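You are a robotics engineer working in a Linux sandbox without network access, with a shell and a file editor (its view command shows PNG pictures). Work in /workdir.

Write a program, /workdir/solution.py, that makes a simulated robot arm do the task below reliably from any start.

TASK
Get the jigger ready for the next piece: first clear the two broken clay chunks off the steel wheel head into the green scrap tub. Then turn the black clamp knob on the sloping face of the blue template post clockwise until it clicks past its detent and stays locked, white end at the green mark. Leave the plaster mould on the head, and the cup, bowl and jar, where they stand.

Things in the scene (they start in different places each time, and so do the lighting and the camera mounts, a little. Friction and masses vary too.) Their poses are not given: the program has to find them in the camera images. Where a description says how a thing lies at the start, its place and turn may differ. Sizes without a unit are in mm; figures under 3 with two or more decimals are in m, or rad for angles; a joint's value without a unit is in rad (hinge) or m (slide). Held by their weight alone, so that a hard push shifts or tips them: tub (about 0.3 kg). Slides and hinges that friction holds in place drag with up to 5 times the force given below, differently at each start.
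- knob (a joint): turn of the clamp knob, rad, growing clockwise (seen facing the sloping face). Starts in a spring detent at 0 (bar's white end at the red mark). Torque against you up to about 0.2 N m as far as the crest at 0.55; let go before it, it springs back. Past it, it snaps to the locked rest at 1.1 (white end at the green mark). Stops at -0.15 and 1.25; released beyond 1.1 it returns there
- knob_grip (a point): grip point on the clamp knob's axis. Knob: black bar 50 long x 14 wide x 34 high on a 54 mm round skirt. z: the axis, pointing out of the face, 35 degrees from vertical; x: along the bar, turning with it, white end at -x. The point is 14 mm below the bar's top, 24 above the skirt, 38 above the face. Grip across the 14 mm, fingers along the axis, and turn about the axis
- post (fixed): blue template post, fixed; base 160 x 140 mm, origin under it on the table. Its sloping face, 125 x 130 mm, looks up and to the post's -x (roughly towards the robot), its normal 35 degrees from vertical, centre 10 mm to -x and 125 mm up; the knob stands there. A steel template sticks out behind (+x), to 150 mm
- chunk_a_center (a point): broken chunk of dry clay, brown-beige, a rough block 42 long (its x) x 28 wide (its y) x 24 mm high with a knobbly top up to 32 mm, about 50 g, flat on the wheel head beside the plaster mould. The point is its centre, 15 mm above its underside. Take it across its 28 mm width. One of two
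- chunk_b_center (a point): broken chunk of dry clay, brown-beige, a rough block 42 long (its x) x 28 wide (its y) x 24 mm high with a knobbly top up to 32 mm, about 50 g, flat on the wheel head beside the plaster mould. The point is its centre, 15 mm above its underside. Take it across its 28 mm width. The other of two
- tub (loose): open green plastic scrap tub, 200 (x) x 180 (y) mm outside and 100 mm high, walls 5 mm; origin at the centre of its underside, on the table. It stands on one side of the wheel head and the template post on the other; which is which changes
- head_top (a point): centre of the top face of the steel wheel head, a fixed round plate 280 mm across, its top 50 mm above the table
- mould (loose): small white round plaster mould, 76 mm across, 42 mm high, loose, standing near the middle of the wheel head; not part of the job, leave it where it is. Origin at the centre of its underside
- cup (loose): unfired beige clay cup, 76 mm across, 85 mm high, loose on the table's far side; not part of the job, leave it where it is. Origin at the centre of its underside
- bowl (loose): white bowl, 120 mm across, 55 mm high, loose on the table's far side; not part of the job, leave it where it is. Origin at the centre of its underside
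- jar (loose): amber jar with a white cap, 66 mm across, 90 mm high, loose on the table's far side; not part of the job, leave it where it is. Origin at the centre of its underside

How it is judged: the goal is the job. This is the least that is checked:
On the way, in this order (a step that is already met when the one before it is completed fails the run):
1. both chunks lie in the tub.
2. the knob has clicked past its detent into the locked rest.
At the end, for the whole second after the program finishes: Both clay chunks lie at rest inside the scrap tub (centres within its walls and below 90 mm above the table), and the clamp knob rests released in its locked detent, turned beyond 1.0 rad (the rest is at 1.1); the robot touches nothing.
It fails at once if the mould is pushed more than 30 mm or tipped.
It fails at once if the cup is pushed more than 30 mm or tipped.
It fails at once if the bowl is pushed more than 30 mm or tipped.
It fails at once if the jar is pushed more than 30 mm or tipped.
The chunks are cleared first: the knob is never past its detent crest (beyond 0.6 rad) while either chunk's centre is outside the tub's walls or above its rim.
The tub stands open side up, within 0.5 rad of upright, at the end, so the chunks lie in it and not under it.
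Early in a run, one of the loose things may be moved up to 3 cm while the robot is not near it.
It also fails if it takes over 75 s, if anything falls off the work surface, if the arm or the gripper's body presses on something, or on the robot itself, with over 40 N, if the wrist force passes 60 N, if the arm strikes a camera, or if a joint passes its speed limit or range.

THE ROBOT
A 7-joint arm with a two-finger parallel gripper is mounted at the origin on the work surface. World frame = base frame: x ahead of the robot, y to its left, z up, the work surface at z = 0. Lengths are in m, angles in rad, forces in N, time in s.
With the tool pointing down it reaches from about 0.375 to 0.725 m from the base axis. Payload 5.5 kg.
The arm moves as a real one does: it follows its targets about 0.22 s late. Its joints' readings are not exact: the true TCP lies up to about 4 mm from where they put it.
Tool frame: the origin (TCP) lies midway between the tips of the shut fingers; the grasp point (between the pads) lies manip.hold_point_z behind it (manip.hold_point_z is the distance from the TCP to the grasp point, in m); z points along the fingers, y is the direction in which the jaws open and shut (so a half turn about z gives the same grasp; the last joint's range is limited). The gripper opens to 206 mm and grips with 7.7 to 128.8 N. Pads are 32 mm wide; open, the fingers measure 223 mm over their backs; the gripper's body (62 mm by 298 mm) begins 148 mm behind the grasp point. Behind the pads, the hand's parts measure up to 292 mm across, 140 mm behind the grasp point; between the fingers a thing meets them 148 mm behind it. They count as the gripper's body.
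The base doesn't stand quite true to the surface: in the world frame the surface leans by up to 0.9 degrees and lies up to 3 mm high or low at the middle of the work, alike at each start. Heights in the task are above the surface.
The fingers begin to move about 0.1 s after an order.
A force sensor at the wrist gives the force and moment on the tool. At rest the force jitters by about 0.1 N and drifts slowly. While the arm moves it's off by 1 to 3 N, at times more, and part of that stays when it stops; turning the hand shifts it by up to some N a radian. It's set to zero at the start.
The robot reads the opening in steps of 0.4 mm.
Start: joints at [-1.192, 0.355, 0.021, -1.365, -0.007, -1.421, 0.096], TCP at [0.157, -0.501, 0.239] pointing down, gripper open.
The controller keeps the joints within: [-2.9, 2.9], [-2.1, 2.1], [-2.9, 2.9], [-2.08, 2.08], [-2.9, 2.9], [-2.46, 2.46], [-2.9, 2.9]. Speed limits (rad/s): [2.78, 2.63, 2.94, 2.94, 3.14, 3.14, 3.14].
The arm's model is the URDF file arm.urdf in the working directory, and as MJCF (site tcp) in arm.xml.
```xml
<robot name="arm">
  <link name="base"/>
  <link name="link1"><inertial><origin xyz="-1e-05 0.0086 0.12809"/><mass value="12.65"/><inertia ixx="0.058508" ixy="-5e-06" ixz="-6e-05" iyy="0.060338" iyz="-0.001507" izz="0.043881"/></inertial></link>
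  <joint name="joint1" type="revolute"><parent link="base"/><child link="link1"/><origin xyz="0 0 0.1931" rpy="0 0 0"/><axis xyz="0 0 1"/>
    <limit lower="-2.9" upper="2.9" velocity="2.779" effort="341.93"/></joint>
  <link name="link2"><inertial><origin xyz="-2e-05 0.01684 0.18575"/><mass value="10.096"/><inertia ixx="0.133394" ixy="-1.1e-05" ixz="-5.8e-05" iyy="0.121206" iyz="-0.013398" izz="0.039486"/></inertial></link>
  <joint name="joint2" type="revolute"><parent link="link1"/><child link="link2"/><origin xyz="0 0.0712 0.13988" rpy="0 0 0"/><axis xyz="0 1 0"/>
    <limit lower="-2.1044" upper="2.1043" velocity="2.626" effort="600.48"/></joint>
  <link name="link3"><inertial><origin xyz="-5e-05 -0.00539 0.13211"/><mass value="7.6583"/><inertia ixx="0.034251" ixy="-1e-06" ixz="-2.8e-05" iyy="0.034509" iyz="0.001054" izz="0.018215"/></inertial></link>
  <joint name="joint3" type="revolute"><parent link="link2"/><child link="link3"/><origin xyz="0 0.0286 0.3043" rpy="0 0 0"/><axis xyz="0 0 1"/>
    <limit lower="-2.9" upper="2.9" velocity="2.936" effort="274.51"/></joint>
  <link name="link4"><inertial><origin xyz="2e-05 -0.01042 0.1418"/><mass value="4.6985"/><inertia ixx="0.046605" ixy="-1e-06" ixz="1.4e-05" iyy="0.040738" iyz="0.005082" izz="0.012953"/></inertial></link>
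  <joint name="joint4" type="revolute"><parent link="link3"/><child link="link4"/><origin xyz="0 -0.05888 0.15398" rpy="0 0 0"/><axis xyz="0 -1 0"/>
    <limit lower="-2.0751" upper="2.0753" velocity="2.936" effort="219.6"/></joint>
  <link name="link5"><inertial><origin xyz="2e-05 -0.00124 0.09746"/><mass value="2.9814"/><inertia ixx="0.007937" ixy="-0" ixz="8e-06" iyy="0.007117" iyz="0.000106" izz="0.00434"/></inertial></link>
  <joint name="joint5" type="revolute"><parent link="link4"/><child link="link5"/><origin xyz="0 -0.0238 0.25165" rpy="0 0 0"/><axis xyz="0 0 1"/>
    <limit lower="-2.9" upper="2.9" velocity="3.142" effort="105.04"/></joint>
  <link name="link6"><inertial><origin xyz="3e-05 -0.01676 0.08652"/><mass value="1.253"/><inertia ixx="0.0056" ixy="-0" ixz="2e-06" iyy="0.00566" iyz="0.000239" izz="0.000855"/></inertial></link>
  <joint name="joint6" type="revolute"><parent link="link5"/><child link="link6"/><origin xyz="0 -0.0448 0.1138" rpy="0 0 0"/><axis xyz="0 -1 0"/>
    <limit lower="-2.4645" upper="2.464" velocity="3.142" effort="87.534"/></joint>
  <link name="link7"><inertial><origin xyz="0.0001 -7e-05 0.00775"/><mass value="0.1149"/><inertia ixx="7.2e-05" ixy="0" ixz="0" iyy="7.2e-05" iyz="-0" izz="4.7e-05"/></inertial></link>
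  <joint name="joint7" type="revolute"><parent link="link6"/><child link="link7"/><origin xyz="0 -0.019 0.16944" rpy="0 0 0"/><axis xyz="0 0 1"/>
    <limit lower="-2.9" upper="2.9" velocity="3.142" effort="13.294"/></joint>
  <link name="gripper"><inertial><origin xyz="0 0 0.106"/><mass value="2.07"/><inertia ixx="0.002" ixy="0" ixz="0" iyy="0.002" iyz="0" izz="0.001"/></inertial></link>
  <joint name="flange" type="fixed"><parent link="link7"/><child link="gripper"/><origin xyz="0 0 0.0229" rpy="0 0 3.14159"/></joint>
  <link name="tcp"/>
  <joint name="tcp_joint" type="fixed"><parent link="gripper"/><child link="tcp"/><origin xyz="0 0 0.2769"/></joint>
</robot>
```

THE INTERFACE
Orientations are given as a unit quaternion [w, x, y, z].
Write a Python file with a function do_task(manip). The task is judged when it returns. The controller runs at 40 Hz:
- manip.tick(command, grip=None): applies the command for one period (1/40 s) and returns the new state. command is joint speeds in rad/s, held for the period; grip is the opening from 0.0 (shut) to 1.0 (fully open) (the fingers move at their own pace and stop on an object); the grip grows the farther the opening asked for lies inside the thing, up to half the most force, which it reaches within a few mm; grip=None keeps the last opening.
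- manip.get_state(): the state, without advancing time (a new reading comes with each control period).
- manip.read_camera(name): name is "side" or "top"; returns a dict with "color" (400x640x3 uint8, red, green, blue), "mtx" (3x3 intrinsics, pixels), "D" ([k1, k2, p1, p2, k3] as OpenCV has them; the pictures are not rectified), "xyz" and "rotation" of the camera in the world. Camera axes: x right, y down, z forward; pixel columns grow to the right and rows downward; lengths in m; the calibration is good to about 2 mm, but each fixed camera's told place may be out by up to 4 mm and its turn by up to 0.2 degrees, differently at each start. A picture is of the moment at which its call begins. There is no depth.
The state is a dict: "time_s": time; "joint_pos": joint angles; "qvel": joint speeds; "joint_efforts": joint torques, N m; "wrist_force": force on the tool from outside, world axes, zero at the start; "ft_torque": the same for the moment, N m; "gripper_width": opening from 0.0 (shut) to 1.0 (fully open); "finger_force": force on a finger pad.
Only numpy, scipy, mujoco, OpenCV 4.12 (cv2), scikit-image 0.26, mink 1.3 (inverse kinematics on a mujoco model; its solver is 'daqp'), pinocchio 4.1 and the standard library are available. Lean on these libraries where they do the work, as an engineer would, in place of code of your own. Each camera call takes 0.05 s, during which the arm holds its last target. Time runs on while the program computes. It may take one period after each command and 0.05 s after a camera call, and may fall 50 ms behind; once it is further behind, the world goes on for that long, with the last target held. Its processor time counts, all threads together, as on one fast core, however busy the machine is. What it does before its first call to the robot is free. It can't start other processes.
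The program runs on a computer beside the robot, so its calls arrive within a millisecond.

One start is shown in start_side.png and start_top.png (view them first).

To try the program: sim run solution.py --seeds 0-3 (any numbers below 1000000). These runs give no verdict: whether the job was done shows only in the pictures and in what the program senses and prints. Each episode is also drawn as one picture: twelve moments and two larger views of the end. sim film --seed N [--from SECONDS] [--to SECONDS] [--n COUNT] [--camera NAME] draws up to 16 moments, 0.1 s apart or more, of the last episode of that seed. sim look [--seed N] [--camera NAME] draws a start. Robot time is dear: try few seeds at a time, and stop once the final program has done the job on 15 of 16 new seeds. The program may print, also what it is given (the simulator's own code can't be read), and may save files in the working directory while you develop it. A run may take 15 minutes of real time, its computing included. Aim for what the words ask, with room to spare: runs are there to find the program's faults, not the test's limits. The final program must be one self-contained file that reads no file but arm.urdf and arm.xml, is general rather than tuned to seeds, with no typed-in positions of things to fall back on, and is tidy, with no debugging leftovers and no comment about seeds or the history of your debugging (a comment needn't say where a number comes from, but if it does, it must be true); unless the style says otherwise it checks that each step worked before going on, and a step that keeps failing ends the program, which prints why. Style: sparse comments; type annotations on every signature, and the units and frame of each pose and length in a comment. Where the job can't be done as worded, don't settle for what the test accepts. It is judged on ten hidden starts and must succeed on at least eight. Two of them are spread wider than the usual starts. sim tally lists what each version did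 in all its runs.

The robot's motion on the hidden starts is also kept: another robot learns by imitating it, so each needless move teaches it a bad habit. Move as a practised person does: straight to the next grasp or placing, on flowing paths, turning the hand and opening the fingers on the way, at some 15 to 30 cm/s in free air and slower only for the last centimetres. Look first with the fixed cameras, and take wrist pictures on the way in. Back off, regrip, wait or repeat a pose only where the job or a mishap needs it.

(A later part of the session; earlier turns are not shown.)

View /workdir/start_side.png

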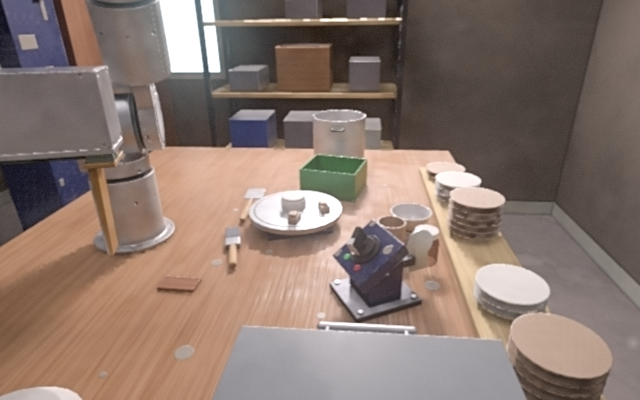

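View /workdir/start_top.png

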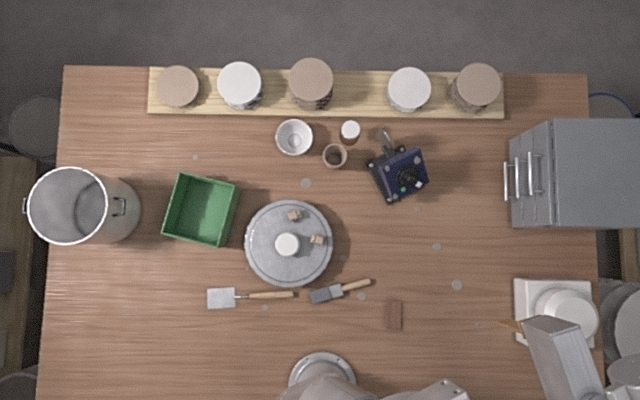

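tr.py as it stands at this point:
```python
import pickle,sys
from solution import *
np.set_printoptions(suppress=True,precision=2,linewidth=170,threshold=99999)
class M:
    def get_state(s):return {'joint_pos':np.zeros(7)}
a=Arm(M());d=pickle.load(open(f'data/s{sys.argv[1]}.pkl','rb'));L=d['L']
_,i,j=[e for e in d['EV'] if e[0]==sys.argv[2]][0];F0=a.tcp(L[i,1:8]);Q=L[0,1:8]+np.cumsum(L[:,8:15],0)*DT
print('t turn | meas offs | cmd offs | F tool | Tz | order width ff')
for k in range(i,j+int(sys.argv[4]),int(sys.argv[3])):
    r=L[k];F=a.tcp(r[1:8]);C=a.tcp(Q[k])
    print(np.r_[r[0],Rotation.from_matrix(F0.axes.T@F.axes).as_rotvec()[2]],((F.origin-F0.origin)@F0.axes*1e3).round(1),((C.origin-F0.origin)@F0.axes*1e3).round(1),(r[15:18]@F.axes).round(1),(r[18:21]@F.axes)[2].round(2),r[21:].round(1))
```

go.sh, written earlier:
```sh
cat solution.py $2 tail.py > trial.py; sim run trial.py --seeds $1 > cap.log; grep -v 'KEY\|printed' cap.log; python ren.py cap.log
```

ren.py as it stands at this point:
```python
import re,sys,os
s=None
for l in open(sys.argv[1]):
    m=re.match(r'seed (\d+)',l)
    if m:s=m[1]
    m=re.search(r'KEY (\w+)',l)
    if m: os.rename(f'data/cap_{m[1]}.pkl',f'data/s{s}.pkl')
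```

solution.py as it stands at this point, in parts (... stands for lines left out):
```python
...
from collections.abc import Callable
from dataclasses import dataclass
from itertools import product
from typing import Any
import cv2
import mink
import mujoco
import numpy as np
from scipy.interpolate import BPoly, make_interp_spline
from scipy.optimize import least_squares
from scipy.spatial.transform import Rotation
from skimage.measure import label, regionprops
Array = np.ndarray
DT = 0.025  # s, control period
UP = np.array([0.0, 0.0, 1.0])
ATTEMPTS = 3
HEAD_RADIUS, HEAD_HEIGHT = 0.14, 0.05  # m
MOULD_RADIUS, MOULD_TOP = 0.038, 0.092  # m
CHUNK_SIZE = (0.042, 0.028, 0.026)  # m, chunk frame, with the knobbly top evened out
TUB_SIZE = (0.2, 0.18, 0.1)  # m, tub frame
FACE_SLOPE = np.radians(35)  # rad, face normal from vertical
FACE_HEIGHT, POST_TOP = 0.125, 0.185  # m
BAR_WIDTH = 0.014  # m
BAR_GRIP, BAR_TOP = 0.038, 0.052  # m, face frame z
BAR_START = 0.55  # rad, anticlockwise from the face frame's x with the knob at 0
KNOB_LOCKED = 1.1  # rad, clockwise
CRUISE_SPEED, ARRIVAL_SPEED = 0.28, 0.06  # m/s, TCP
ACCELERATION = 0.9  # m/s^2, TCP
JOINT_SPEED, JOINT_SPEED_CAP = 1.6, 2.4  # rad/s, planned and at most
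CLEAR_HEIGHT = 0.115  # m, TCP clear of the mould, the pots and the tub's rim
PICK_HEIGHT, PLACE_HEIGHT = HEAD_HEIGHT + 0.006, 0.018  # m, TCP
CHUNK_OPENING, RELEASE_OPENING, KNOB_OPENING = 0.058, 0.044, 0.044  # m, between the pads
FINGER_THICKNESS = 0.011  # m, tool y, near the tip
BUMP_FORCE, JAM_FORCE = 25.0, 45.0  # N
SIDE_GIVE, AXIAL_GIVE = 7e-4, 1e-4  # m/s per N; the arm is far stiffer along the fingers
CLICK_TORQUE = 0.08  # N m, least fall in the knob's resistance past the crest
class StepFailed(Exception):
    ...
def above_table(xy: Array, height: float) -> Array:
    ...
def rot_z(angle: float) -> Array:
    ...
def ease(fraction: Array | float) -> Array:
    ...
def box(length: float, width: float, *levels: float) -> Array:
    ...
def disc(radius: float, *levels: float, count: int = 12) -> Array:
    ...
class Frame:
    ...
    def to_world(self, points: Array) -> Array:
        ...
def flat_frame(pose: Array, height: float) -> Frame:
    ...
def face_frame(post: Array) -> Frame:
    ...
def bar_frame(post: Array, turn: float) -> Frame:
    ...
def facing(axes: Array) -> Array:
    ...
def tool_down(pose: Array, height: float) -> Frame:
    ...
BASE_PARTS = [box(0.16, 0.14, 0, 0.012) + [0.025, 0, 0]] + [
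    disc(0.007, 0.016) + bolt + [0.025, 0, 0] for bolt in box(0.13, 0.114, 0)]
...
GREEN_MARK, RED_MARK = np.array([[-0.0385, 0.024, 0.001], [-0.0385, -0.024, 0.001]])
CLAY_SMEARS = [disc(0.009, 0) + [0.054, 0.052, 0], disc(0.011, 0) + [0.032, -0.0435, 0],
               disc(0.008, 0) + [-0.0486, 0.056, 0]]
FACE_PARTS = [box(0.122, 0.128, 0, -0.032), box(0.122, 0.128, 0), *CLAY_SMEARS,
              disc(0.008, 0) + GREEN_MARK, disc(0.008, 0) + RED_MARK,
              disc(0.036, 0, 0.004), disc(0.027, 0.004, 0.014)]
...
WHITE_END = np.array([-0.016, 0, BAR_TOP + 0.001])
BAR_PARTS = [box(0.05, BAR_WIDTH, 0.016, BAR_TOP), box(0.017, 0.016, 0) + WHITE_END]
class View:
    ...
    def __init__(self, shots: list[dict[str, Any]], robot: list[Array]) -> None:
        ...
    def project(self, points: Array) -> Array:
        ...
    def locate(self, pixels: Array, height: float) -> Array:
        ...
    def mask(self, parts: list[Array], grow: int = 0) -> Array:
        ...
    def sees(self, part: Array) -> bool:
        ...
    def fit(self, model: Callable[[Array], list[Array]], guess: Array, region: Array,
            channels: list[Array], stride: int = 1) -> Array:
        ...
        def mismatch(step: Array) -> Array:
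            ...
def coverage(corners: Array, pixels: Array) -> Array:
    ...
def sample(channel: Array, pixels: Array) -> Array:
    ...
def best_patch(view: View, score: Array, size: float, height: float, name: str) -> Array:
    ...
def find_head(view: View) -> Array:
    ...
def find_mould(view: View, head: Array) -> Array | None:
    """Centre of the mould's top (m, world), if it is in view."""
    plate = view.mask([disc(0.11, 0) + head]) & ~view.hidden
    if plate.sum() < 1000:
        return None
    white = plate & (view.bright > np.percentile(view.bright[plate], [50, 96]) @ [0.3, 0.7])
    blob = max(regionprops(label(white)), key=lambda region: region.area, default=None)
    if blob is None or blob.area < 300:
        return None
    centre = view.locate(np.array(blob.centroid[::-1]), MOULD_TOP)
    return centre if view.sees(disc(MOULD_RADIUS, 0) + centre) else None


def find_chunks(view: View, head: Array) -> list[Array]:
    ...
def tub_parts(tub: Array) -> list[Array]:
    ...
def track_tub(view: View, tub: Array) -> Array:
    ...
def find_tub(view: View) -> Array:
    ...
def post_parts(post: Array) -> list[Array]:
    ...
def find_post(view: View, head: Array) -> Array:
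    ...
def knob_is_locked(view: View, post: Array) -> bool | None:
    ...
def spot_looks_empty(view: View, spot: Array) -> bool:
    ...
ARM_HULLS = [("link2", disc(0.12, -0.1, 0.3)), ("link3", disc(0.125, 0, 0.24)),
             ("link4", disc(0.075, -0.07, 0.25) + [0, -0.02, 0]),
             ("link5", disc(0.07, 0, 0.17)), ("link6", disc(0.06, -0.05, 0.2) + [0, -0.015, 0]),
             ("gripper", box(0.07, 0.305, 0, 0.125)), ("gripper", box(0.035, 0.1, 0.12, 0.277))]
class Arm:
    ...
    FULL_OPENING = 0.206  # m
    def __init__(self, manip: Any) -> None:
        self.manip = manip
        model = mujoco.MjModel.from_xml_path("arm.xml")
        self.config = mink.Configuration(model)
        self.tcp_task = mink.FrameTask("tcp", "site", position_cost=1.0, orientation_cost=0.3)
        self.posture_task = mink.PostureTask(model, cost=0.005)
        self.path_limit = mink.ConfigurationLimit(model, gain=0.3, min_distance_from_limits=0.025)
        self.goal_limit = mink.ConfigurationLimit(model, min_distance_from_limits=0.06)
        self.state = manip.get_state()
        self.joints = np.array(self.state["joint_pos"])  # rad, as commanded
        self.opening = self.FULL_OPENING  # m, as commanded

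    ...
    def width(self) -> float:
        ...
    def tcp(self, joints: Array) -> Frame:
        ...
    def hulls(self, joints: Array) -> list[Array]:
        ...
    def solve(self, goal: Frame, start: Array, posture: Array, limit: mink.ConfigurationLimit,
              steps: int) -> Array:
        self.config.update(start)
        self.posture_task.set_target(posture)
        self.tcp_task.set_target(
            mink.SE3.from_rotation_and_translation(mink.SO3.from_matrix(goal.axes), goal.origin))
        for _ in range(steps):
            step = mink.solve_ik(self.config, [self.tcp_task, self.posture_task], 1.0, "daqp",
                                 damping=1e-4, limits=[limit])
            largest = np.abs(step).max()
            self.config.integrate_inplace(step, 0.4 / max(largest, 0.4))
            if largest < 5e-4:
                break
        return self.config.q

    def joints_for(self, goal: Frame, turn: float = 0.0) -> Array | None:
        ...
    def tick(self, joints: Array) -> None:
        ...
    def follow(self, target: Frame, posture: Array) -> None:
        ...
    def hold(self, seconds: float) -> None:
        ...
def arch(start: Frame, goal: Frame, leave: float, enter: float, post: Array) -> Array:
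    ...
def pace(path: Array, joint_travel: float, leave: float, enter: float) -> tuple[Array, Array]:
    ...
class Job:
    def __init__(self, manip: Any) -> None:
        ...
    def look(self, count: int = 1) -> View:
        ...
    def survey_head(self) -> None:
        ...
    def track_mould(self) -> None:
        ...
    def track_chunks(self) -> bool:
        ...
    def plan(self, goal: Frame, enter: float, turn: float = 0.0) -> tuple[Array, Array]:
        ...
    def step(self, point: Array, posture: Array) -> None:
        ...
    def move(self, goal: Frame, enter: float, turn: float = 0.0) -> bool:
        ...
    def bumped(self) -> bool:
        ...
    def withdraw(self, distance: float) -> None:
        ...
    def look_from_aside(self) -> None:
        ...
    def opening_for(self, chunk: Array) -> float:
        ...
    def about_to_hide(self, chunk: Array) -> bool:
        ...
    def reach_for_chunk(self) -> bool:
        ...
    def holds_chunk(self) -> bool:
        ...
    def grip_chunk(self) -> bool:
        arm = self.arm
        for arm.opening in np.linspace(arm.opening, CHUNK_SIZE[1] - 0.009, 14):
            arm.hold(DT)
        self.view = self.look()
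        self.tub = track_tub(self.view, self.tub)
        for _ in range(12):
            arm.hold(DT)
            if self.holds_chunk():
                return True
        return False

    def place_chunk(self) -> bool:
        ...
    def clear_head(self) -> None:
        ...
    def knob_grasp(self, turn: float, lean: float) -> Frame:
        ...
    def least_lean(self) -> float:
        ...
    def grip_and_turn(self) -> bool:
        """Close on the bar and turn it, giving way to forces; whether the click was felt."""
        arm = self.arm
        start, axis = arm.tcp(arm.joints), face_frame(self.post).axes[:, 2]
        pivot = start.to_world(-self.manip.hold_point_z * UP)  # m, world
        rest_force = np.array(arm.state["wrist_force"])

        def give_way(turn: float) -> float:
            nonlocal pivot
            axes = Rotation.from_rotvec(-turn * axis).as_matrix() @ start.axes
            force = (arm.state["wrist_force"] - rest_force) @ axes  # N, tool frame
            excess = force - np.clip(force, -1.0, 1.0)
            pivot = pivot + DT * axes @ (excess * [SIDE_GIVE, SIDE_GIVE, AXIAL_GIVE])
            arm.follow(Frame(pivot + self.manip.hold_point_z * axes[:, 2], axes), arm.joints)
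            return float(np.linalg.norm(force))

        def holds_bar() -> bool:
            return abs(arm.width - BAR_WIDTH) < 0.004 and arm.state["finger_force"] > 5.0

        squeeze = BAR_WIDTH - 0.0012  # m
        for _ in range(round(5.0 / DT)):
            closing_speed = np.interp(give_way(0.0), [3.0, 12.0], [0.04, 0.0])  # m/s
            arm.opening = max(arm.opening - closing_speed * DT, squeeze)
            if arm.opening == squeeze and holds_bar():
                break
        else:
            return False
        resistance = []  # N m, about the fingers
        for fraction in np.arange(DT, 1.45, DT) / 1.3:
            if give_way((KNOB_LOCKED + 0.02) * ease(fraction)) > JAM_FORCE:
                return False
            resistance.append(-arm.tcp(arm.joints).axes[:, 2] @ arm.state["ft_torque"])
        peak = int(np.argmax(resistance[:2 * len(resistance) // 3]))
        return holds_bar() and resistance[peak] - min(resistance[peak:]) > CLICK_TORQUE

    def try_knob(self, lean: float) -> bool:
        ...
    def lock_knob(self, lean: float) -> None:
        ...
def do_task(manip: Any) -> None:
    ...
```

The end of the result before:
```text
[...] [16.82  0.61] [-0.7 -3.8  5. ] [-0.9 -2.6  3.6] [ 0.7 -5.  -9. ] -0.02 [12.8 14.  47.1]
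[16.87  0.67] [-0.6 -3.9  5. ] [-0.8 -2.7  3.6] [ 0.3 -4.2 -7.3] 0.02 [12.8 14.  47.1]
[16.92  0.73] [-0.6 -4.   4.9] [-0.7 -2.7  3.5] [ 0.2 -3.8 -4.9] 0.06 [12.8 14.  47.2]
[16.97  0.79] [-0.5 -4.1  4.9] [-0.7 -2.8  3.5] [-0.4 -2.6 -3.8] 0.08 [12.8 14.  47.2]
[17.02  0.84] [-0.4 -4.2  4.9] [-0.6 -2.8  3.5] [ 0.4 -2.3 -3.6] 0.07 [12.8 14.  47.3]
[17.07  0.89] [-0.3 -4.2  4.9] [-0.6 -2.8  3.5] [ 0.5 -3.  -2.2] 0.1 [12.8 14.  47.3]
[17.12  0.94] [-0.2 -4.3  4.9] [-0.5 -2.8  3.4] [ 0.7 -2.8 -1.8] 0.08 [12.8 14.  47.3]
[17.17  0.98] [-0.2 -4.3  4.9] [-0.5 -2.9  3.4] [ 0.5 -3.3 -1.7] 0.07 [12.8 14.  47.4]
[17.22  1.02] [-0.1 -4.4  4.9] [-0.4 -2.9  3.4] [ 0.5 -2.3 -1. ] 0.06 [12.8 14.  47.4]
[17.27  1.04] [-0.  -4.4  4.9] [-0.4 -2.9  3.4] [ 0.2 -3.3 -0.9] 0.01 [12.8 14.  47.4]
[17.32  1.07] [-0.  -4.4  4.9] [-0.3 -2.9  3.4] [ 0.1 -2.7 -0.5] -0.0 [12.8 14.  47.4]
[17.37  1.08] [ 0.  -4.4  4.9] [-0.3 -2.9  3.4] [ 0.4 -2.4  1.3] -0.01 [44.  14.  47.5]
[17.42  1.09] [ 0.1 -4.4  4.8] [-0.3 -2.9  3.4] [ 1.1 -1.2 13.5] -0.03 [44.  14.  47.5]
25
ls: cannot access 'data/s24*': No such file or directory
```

```bash
cd /workdir; python - <<'E'
import pickle,numpy as np
np.set_printoptions(suppress=True,precision=1,linewidth=170)
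d=pickle.load(open('data/s23.pkl','rb'));L=d['L'];_,i,j=[e for e in d['EV'] if e[0]=='grip_and_turn'][0]
Q=L[0,1:8]+np.cumsum(L[:,8:15],0)*.025;print(Q[i].round(2).tolist())
for k in list(range(i,j-20,5))+list(range(j-20,j+3,2)): print('%.2f'%L[k,0],(Q[k]-Q[i])*1e3,(L[k,1:8]-Q[i])*1e3,'%.0f'%np.linalg.norm(L[k,15:18]))
E
```

```text
[1.58, 0.7, -0.7, -1.75, -0.26, -0.74, -2.08]
16.18 [0. 0. 0. 0. 0. 0. 0.] [  5.3  -4.8  -1.9   4.8  -0.6 -11.6   0.9] 1
16.31 [0. 0. 0. 0. 0. 0. 0.] [ 2.  -2.3 -0.9  2.7 -0.4 -4.3  0.3] 1
16.43 [ 0. -0. -0.  0. -0. -0.  0.] [ 1.6 -1.9 -0.5  2.1 -0.2 -1.5  0.1] 1
16.56 [ 0. -0. -0.  0. -0. -0.  0.] [ 1.3 -1.4 -0.3  1.5 -0.1 -0.6  0. ] 1
16.68 [ 0. -0. -0.  0. -0. -0.  0.] [ 0.8 -0.8 -0.2  1.  -0.1 -0.2  0. ] 1
16.81 [ 0.   0.2  0.1  0.3  0.1 -0.2  0.1] [ 0.6 -0.5  0.3  1.   0.3  1.4 -0.1] 8
16.93 [-0.   1.3  1.   2.   0.4 -1.1  0.8] [ 0.6 -0.5  1.8  1.1  0.9  4.3 -0.1] 14
17.06 [-0.4  2.9  2.3  4.7  0.8 -2.7  1.5] [ 0.6 -0.3  2.4  1.2  0.9  5.  -0.1] 18
17.18 [-1.1  4.1  3.6  7.5  1.2 -4.5  1.8] [ 0.6  0.8  2.7  1.7  0.9  4.9 -0.1] 12
17.31 [-1.3  4.6  4.1  8.8  1.3 -5.2  2. ] [ 0.4  2.4  3.1  2.1  0.9  4.8 -0.1] 4
17.43 [-1.3  4.9  4.4  9.3  1.4 -5.6  2.2] [-0.3  3.6  3.9  3.8  1.2  3.3 -0.1] 4
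17.46 [-1.3  5.   4.4  9.5  1.4 -5.7  2.3] [-0.4  3.7  4.1  4.3  1.5  3.  -0.1] 6
17.51 [-1.3  5.3  4.6  9.8  1.5 -5.9  2.4] [-0.6  4.1  4.6  5.1  1.9  3.  -0.1] 10
17.56 [-1.4  5.7  4.9 10.4  1.6 -6.1  2.6] [-0.7  4.4  5.1  5.6  2.2  3.  -0.1] 11
17.61 [-1.4  6.3  5.  11.1  2.1 -6.3  3.8] [-0.8  4.6  5.4  6.   2.2  2.9  0.1] 7
17.66 [-0.4  8.   3.  12.2  5.  -6.1 11.2] [-0.9  4.9  5.5  6.3  2.2  2.5  0.3] 6
17.71 [ 1.6 10.9 -0.9 13.9 10.6 -5.8 25.2] [-0.9  5.2  5.5  6.7  2.3  2.1  1.2] 6
17.76 [ 4.5 15.  -6.7 16.3 18.7 -5.1 45.3] [-0.9  5.8  5.4  7.3  2.9  1.6  4.3] 6
17.81 [  7.9  19.8 -14.3  19.1  28.9  -4.4  70.5] [-0.9  6.8  5.3  8.5  3.8  0.3 11. ] 16
17.86 [ 11.6  25.4 -23.3  22.7  41.   -3.7 100.1] [-0.9  8.5  4.3 10.5  6.1 -1.1 21.4] 27
17.91 [ 16.3  31.7 -33.7  26.3  55.1  -3.  134.2] [-0.6 10.9  1.3 13.1 12.  -1.9 36.1] 52
17.96 [ 19.   35.1 -39.5  28.1  62.8  -2.6 152.8] [ 0.7 14.1 -3.7 16.2 20.6 -2.4 55.3] 55
18.01 [ 19.   35.1 -39.5  28.1  62.8  -2.6 152.8] [  3.2  18.2 -10.4  19.2  30.7  -2.4  77.7] 48
```

```bash
cd /workdir; cat > ed.py <<'E'
s=open('solution.py').read()
def rep(a,b):
    global s
    assert s.count(a)==1,a
    s=s.replace(a,b);open('solution.py','w').write(s)
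E
python - <<'E'
from ed import *
rep("cost=0.005)","cost=0.004 * np.array([1, 1, 3, 1, 1, 1, 0]))")
rep("damping=1e-4","damping=5e-5")
rep('''        squeeze = BAR_WIDTH - 0.0012  # m
''','''        # A light grip lets the pads slip along the axis before the wrist force grows.
        squeeze = BAR_WIDTH - 0.0003  # m
''')
rep('''            closing_speed = np.interp(give_way(0.0), [3.0, 12.0], [0.04, 0.0])  # m/s
''','''            free_speed = 0.08 if arm.opening > BAR_WIDTH + 0.02 else 0.03  # m/s
            closing_speed = np.interp(give_way(0.0), [4.0, 16.0], [free_speed, 0.0])
''')
rep("blob is None or blob.area < 300:","blob is None or not 350 < blob.area < 700 or blob.eccentricity > 0.5:")
rep("CHUNK_SIZE[1] - 0.009, 14","CHUNK_SIZE[1] - 0.004, 14")
E
sh go.sh 22-25 | grep -v 'chunks \[\|track_ch\|reach_f'; python tr.py 23 grip_and_turn 3 4
```

```text
seed 22: ran (19.77 s, 0.17 s of it while the program computed)
  peaks (forces smoothed over 0.04 s; joint_speed as a share of its limit): {'wrist_N': 38.99, 'joint_speed': 0.38}
      tub shift [0. 0. 9.] hidden 0.03
    grip_chunk True t=3.82 Fmax=2.0 w,f [28.   7.3]
    place_chunk True t=6.79 Fmax=16.7 w,f [29.5  0. ]
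      tub shift [0. 0. 0.] hidden 0.95
    grip_chunk True t=9.37 Fmax=2.2 w,f [28.   6.4]
    place_chunk True t=11.52 Fmax=13.7 w,f [29.5  0. ]
    grip_and_turn True t=17.42 Fmax=41.7 w,f [14.  13.9]
    knob_is_locked None t=18.37 Fmax=0.3 w,f [43.8  0. ]
    Both chunks are in the tub and the knob is locked.
seed 23: ran (21.91 s, 0.21 s of it while the program computed)
  peaks (forces smoothed over 0.04 s; joint_speed as a share of its limit): {'wrist_N': 29.59, 'joint_speed': 0.39}
      tub shift [ 11. -20. -11.] hidden 0.31
    grip_chunk True t=3.48 Fmax=2.1 w,f [28.   7.8]
    place_chunk True t=6.08 Fmax=15.0 w,f [29.5  0. ]
      tub shift [-0. -1.  9.] hidden 0.00
    grip_chunk True t=9.36 Fmax=2.0 w,f [28.   7.6]
    place_chunk True t=12.23 Fmax=11.0 w,f [29.5  0. ]
    grip_and_turn True t=19.56 Fmax=30.5 w,f [14.  12.1]
    knob_is_locked None t=20.51 Fmax=2.7 w,f [44.2  0. ]
    Both chunks are in the tub and the knob is locked.
seed 24: ran (20.87 s, 0.22 s of it while the program computed)
  peaks (forces smoothed over 0.04 s; joint_speed as a share of its limit): {'wrist_N': 25.3, 'joint_speed': 0.39}
      tub shift [-11. -30.  10.] hidden 0.00
    grip_chunk True t=4.07 Fmax=9.1 w,f [28.3 40.3]
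    place_chunk True t=7.39 Fmax=19.5 w,f [29.8  0. ]
      tub shift [  1.  -1. -14.] hidden 0.04
    grip_chunk True t=10.27 Fmax=1.8 w,f [28.   7.7]
    place_chunk True t=12.74 Fmax=16.9 w,f [29.5  0. ]
    grip_and_turn True t=18.52 Fmax=25.7 w,f [14. 13.]
    knob_is_locked None t=19.47 Fmax=0.8 w,f [43.8  0. ]
    Both chunks are in the tub and the knob is locked.
seed 25: ran (20.36 s, 0.16 s of it while the program computed)
  peaks (forces smoothed over 0.04 s; joint_speed as a share of its limit): {'wrist_N': 28.55, 'joint_speed': 0.68}
      tub shift [ 1. -2.  1.] hidden 0.00
    grip_chunk True t=3.78 Fmax=2.2 w,f [28.   7.6]
    place_chunk True t=6.73 Fmax=16.2 w,f [29.5  0. ]
      tub shift [ 16. -10.   5.] hidden 0.06
    grip_chunk True t=9.56 Fmax=7.7 w,f [28.  32.4]
    place_chunk True t=11.98 Fmax=14.3 w,f [29.5  0. ]
    grip_and_turn True t=18.01 Fmax=29.9 w,f [14.  12.7]
    knob_is_locked None t=18.96 Fmax=0.9 w,f [43.8  0. ]
    Both chunks are in the tub and the knob is locked.
seed 22 drawn, picture: /workdir/pics/film_31_22.png
seed 23 drawn, picture: /workdir/pics/film_31_23.png
seed 24 drawn, picture: /workdir/pics/film_31_24.png
seed 25 drawn, picture: /workdir/pics/film_31_25.png
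4 run
t turn | meas offs | cmd offs | F tool | Tz | order width ff
[16.26  0.  ] [0. 0. 0.] [0.4 0.7 3.9] [ 0.9 -1.3  0.9] 0.04 [44.  43.8  0. ]
[16.33  0.  ] [-0.2  0.4  1.6] [0.4 0.7 3.9] [ 0.6 -1.   0.2] 0.03 [38.  43.8  0. ]
[16.41  0.  ] [-0.5  1.2  2.1] [0.4 0.7 3.9] [ 1.  -1.1 -0.4] 0.02 [33.2 41.9  0. ]
[16.48  0.  ] [-0.7  1.6  2.3] [0.4 0.7 3.9] [ 0.6 -1.  -0.4] 0.03 [31.  36.6  0. ]
[16.56 -0.  ] [-0.6  1.7  2.5] [0.4 0.7 3.9] [ 0.7 -1.1 -0.4] 0.04 [28.7 33.2  0. ]
[16.63 -0.  ] [-0.4  1.6  2.7] [0.4 0.7 3.9] [ 1.  -1.  -0.2] 0.03 [26.5 30.6  0. ]
[16.71 -0.  ] [-0.2  1.6  2.9] [0.4 0.7 3.9] [ 1.1 -0.7 -0.4] 0.03 [24.2 28.3  0. ]
[16.78 -0.  ] [-0.3  2.   3.1] [0.4 0.7 3.9] [ 1.   3.  -4.8] 0.02 [22.  26.1  2.1]
[16.86 -0.  ] [-0.3  3.   3.1] [0.4 1.  3.8] [ 3.5  9.  -5.4] 0.02 [20.3 23.8  4.8]
[16.93 -0.  ] [-0.4  3.9  3.1] [0.6 1.6 3.8] [ 4.9 14.2 -6.8] 0.01 [19.6 21.9  7.4]
[17.01 -0.  ] [-0.4  4.6  3.2] [0.7 2.4 3.7] [  4.4  17.3 -13.2] 0.02 [19.6 20.4  8.9]
[17.08 -0.  ] [-0.3  4.8  3.2] [0.8 3.3 3.6] [  2.4  18.4 -23.7] 0.02 [19.6 20.   9.6]
[17.16 -0.  ] [-0.3  4.8  3.4] [0.9 4.3 3.4] [  1.   18.6 -21.6] 0.03 [19.6 20.   9.8]
[17.23  0.  ] [-0.3  5.   3.7] [0.9 5.2 3.3] [ -0.1  13.4 -15.7] 0.01 [19.6 19.6  7.1]
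[17.31  0.  ] [-0.1  5.1  4.2] [0.8 5.8 3.2] [-1.3  7.4 -8.9] 0.02 [19.6 19.6  4.1]
[17.38  0.  ] [0.2 5.2 4.7] [0.8 6.1 3.1] [-1.   3.2 -3.8] 0.04 [19.1 19.6  1.9]
[17.46  0.  ] [0.4 5.2 5.1] [0.7 6.3 3.1] [ 0.1  4.  -5.7] 0.03 [17.5 19.6  2.5]
[17.53  0.  ] [0.3 5.6 5.2] [0.8 6.5 3.1] [ 4.8  7.6 -7.9] -0.02 [16.1 18.9  4.2]
[17.61  0.  ] [0.1 6.1 5.2] [1.1 7.1 3. ] [ 13.   16.5 -12. ] -0.01 [15.6 17.4  8.7]
[17.68  0.  ] [0.1 6.6 5.2] [1.7 8.  2.9] [14.9 19.2 -8.6] 0.03 [15.6 16.2 10.1]
[17.76  0.  ] [0.2 7.  5.2] [2.3 8.9 2.8] [  8.    9.9 -10.6] 0.03 [15.6 15.9  5.5]
[17.83  0.  ] [0.3 7.1 5.3] [2.5 9.3 2.8] [ 1.6  7.2 -9.2] 0.03 [15.4 15.9  4.1]
[17.91  0.  ] [0.3 7.1 5.2] [2.5 9.7 2.7] [-0.4  4.9 -6.8] 0.01 [14.7 15.9  3. ]
[17.98  0.  ] [0.4 7.3 5.3] [2.4 9.9 2.7] [-2.2  4.4 -5.9] 0.01 [13.7 15.5  2.6]
[18.06  0.  ] [0.4 7.7 5.2] [ 2.3 10.2  2.6] [-1.9  5.3 -5.1] -0.01 [13.7 14.4  3.1]
[18.13  0.  ] [0.3 7.9 5.2] [ 2.2 10.4  2.6] [-1.3  4.5 -6.3] -0.02 [13.7 14.  12.4]
[18.21  0.  ] [0.3 8.  5.3] [ 2.2 10.7  2.5] [ 0.3  4.2 -6.9] -0.01 [13.7 14.  13.1]
[18.28  0.01] [0.3 8.  5.3] [ 2.2 10.9  2.5] [ 1.4  3.2 -7.7] -0.01 [13.7 14.  13. ]
[18.36  0.02] [0.3 7.9 5.3] [ 2.2 11.   2.4] [ 1.2  1.8 -6.9] -0.04 [13.7 14.  12.9]
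[18.43  0.04] [0.4 7.9 5.2] [ 2.2 11.1  2.4] [-0.8 -0.4 -3.7] -0.08 [13.7 14.  12.9]
[18.51  0.07] [0.4 7.8 5.2] [ 2.1 11.1  2.4] [-4.2 -3.3 -0.3] -0.1 [13.7 14.  12.8]
[18.58  0.12] [0.4 7.7 5.2] [ 1.8 11.   2.4] [-5.6 -5.2  1.8] -0.15 [13.7 14.  12.8]
[18.66  0.18] [0.4 7.4 5.3] [ 1.7 10.8  2.4] [ 0.9 -7.1 -5.6] -0.18 [13.7 14.  12.8]
[18.73  0.26] [0.5 7.1 5.3] [ 1.8 10.5  2.3] [-0.3 -6.9 -6.6] -0.21 [13.7 14.  12.8]
[18.81  0.34] [0.6 6.8 5.2] [ 1.8 10.3  2.3] [-0.1 -6.1 -2.4] -0.18 [13.7 14.  12.8]
[18.88  0.42] [0.7 6.5 5.2] [ 1.9 10.2  2.3] [ 0.2 -3.5  1. ] -0.13 [13.7 14.  12.7]
[18.96  0.52] [0.9 6.1 5.2] [ 1.9 10.2  2.3] [ 1.7 -1.7  3.5] -0.06 [13.7 14.  12.7]
[19.03  0.61] [1.1 5.8 5.2] [ 2.  10.2  2.3] [ 3.4 -0.9  6.3] 0.0 [13.7 14.  12.6]
[19.11  0.7 ] [1.3 5.5 5.2] [ 2.  10.3  2.3] [ 2.8 -1.5  7.4] 0.06 [13.7 14.  12.5]
[19.18  0.79] [1.5 5.2 5.2] [ 2.1 10.4  2.4] [ 4.1 -2.2  5. ] 0.08 [13.7 14.  12.4]
[19.26  0.87] [1.7 4.9 5.2] [ 2.2 10.5  2.4] [ 3.9 -2.3  4.4] 0.11 [13.7 14.  12.3]
[19.33  0.94] [1.9 4.8 5.2] [ 2.4 10.5  2.4] [ 4.2 -5.8 -0.8] 0.08 [13.7 14.  12.2]
[19.41  1.  ] [2.  4.7 5.2] [ 2.7 10.5  2.4] [ 3.1 -6.2 -1. ] 0.03 [13.7 14.  12.1]
[19.48  1.05] [2.2 4.6 5.2] [ 2.9 10.5  2.4] [ 1.5 -7.1 -2.1] 0.0 [13.7 14.  12.1]
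[19.56  1.08] [2.3 4.5 5.2] [ 3.2 10.4  2.4] [ 1.3 -7.2  0. ] -0.03 [13.7 14.  12.1]
[19.63  1.1 ] [2.3 4.5 5.2] [ 3.2 10.4  2.4] [ 0.9 -7.7  2. ] -0.05 [44. 14. 12.]
```

```bash
cd /workdir; python tr.py 22 grip_and_turn 2 6 | sed -n 14,32p; python tr.py 25 grip_and_turn 2 6 | sed -n 13,30p; cat > st.py <<'E'
import pickle,sys,os
from solution import *
np.set_printoptions(suppress=True,precision=2,linewidth=190)
class M:
    def get_state(s):return {'joint_pos':np.zeros(7)}
a=Arm(M())
for s in range(int(sys.argv[1]),int(sys.argv[2])+1):
    if not os.path.exists(f'data/s{s}.pkl'):continue
    d=pickle.load(open(f'data/s{s}.pkl','rb'));L=d['L'];v=View(d['top'],[]);p=find_post(v,find_head(v))
    _,i,j=[e for e in d['EV'] if e[0]=='grip_and_turn'][0];F=face_frame(p);A=[];b=[]
    for k in range(j-55,j):
        T=a.tcp(L[k,1:8]);y=T.axes[:,1];A.append((y@F.axes)[:2]);b.append(y@(T.to_world(-.0115*UP)-F.to_world(.038*UP)))
    o=np.linalg.lstsq(np.array(A),np.array(b))[0];q=L[j,1:8];T=a.tcp(q)
    for D in np.arange(.05,.25,.01):
        q2=a.solve(Frame(T.to_world(-D*UP),T.axes),q,q,a.path_limit,20);v.hidden=v.mask(a.hulls(q2),3)
        if knob_is_locked(v,p) is not None:break
    Fn=np.linalg.norm(L[:,15:18],axis=1)
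    print(s,p,'offset world mm',(F.axes[:,:2]@o*1e3).round(1),'see at %.2f'%D,'q',q,'F late in place',[Fn[e[1]+20:e[2]].max().round(1).item() for e in d['EV'] if e[0]=='place_chunk'])
E
python st.py 18 25
```

View /workdir/pics/film_31_25.png

```text
[15.79 -0.  ] [0.9 0.6 4.3] [ 0.5 -0.1  4.7] [ 0.1  0.4 -0.1] 0.0 [19.7 23.8  0. ]
[15.84 -0.  ] [0.9 0.5 4.4] [ 0.5 -0.1  4.7] [ 0.2  0.4 -0.3] 0.01 [18.2 22.3  0. ]
[15.89 -0.  ] [0.8 0.5 4.4] [ 0.5 -0.1  4.7] [ 0.2  0.4 -0.3] 0.01 [16.7 20.8  0. ]
[15.94 -0.  ] [0.8 0.4 4.5] [ 0.5 -0.2  4.7] [-3.  -3.  -2.3] 0.02 [15.2 19.3  1.7]
[15.99 -0.  ] [0.7 0.1 4.5] [ 0.3 -0.3  4.7] [ -4.1 -15.4 -14.7] 0.01 [13.9 17.8  7.5]
[16.04 -0.  ] [ 0.7 -0.4  4.6] [ 0.2 -0.9  4.6] [ -7.3 -25.5 -27.7] -0.01 [13.7 16.6 12.4]
[16.09 -0.  ] [ 0.8 -1.   4.7] [-0.1 -1.8  4.5] [-10.2 -27.5 -27.8] 0.0 [13.7 15.1 13.7]
[16.14 -0.  ] [ 0.8 -1.5  4.7] [-0.5 -2.7  4.3] [ -7.5 -24.7 -24.6] 0.0 [13.7 14.4 12.4]
[16.19  0.  ] [ 0.9 -1.8  4.8] [-0.7 -3.4  4.2] [ -7.8 -16.4 -15. ] -0.08 [13.7 14.   8.3]
[16.24  0.01] [ 1.  -2.   4.9] [-1.  -3.8  4.1] [-11.1  -6.9 -16.2] -0.09 [13.7 14.  13.7]
[16.29  0.03] [ 1.  -2.   4.9] [-1.4 -4.1  4. ] [-11.3  -7.4 -26.4] -0.1 [13.7 14.  13.3]
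[16.34  0.05] [ 1.1 -2.1  5. ] [-1.8 -4.2  3.9] [-10.3  -4.8 -25.3] -0.12 [13.7 14.  13.5]
[16.39  0.08] [ 1.2 -2.1  5.2] [-2.2 -4.4  3.8] [-10.6  -2.1 -24.8] -0.16 [13.7 14.  13.9]
[16.44  0.11] [ 1.4 -2.2  5.3] [-2.5 -4.5  3.7] [-12.3   0.5 -24.8] -0.17 [13.7 14.  14.1]
[16.49  0.15] [ 1.4 -2.2  5.4] [-3.  -4.5  3.5] [-10.2   1.7 -24.8] -0.19 [13.7 14.  14. ]
[16.54  0.2 ] [ 1.3 -2.3  5.3] [-3.3 -4.5  3.4] [ -7.2   1.8 -15.6] -0.2 [13.7 14.  14.2]
[16.59  0.25] [ 1.3 -2.3  5.2] [-3.5 -4.5  3.3] [-7.   2.3 -4.1] -0.2 [13.7 14.  14.4]
[16.64  0.3 ] [ 1.3 -2.4  5.2] [-3.8 -4.5  3.3] [-6.6  4.7  8. ] -0.2 [13.7 14.  14.7]
[16.69  0.36] [ 1.3 -2.4  5.1] [-4.  -4.4  3.4] [-6.1  5.7 19.9] -0.19 [13.7 14.  14.8]
[16.28 -0.  ] [-0.3 -1.   5.3] [-0.8 -0.2  5.8] [-0.  -0.3 -0.1] -0.0 [21.2 25.3  0. ]
[16.33 -0.  ] [-0.3 -0.9  5.4] [-0.8 -0.2  5.8] [ 0.2 -0.1 -0.1] -0.0 [19.7 23.8  0. ]
[16.38 -0.  ] [-0.3 -0.8  5.4] [-0.8 -0.2  5.8] [-0.1 -0.3 -0.2] 0.01 [18.2 22.3  0. ]
[16.43 -0.  ] [-0.3 -0.7  5.5] [-0.8 -0.2  5.8] [ 0.  -0.3 -0.2] 0.01 [16.7 20.8  0. ]
[16.48 -0.  ] [-0.3 -0.7  5.5] [-0.8 -0.2  5.8] [-0.1 -0.6 -0.3] 0.0 [15.2 19.3  0.6]
[16.53 -0.  ] [-0.1 -1.1  5.6] [-0.8 -0.3  5.8] [ 0.6 -4.6 -2. ] -0.04 [13.7 17.8  2. ]
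[16.58 -0.  ] [-0.  -1.5  5.6] [-0.8 -0.5  5.8] [ -2.2 -11.4  -8.1] -0.07 [13.7 16.2  5.3]
[16.63  0.  ] [-0.  -2.2  5.7] [-0.8 -0.9  5.7] [ -1.5 -15.3 -12.7] -0.06 [13.7 15.1  7.1]
[16.68 -0.  ] [-0.  -2.6  5.7] [-0.9 -1.4  5.7] [ -0.4 -13.9 -13.2] -0.04 [13.7 14.4  6.7]
[16.73  0.  ] [-0.1 -2.7  5.7] [-0.8 -1.9  5.6] [  0.9 -14.3 -15.9] -0.06 [13.7 14.   7.3]
[16.78  0.01] [-0.2 -2.8  5.8] [-0.8 -2.3  5.5] [  4.9 -11.2 -22.3] -0.09 [13.7 14.  12.1]
[16.83  0.02] [-0.4 -2.9  6. ] [-0.6 -2.7  5.4] [  9.8  -5.6 -23.3] -0.1 [13.7 14.  12.7]
[16.88  0.03] [-0.6 -3.1  6.2] [-0.3 -2.7  5.3] [ 13.3   5.9 -25.4] -0.11 [13.7 14.  14.2]
[16.93  0.05] [-0.8 -3.3  6.4] [ 0.1 -2.5  5.1] [ 12.3  10.2 -24.3] -0.1 [13.7 14.  13.7]
[16.98  0.08] [-0.9 -3.3  6.5] [ 0.5 -2.2  5. ] [  9.9   9.7 -25.2] -0.11 [13.7 14.  13.7]
[17.03  0.11] [-0.9 -3.4  6.6] [ 0.7 -1.9  4.9] [ 10.    8.  -23.8] -0.15 [13.7 14.  13.3]
[17.08  0.15] [-0.8 -3.5  6.5] [ 1.  -1.7  4.8] [  9.    5.8 -15.1] -0.19 [13.7 14.  13.5]
[17.13  0.2 ] [-0.8 -3.6  6.5] [ 1.2 -1.5  4.7] [ 7.6  4.1 -6.5] -0.2 [13.7 14.  13.3]
18 [ 0.6  -0.3  -0.28] offset world mm [-1.2 -1.9 -0.4] see at 0.17 q [-0.39  0.3  -0.13 -1.92  0.49 -0.35 -0.09] F late in place [3.7, 3.8]
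19 [ 0.53 -0.4  -0.05] offset world mm [-2.6 -4.4 -1.7] see at 0.13 q [-1.05  0.34  0.16 -1.78  0.64 -0.7  -0.76] F late in place [3.7, 4.0]
20 [ 0.51 -0.33  0.15] offset world mm [-0.3  3.7  0.2] see at 0.12 q [-1.02  0.31  0.09 -1.84  0.72 -0.82 -1.02] F late in place [3.7, 4.7]
21 [ 0.6  -0.34 -0.25] offset world mm [-2.9 -2.6 -1.5] see at 0.16 q [-0.69  0.29  0.1  -1.91  0.44 -0.4  -0.18] F late in place [4.6, 3.1]
22 [ 0.58 -0.26 -0.1 ] offset world mm [0.5 2.2 0.2] see at 0.15 q [-0.55  0.24 -0.03 -1.98  0.67 -0.45 -0.49] F late in place [3.3, 4.2]
23 [ 0.5  0.3 -0.4] offset world mm [-3.6  6.2 -4. ] see at 0.08 q [ 1.12  0.43 -0.02 -1.94 -0.8  -0.91 -0.56] F late in place [3.8, 3.9]
24 [ 0.63  0.27 -0.07] offset world mm [-0.5 -2.1 -0.2] see at 0.11 q [ 0.85  0.4  -0.15 -2.01 -0.93 -0.46  2.12] F late in place [4.3, 4.0]
25 [ 0.41  0.25 -0.18] offset world mm [1.6 3.6 0.7] see at 0.08 q [ 2.01  0.88 -1.19 -1.97  0.42 -0.56  1.46] F late in place [3.6, 3.5]
```

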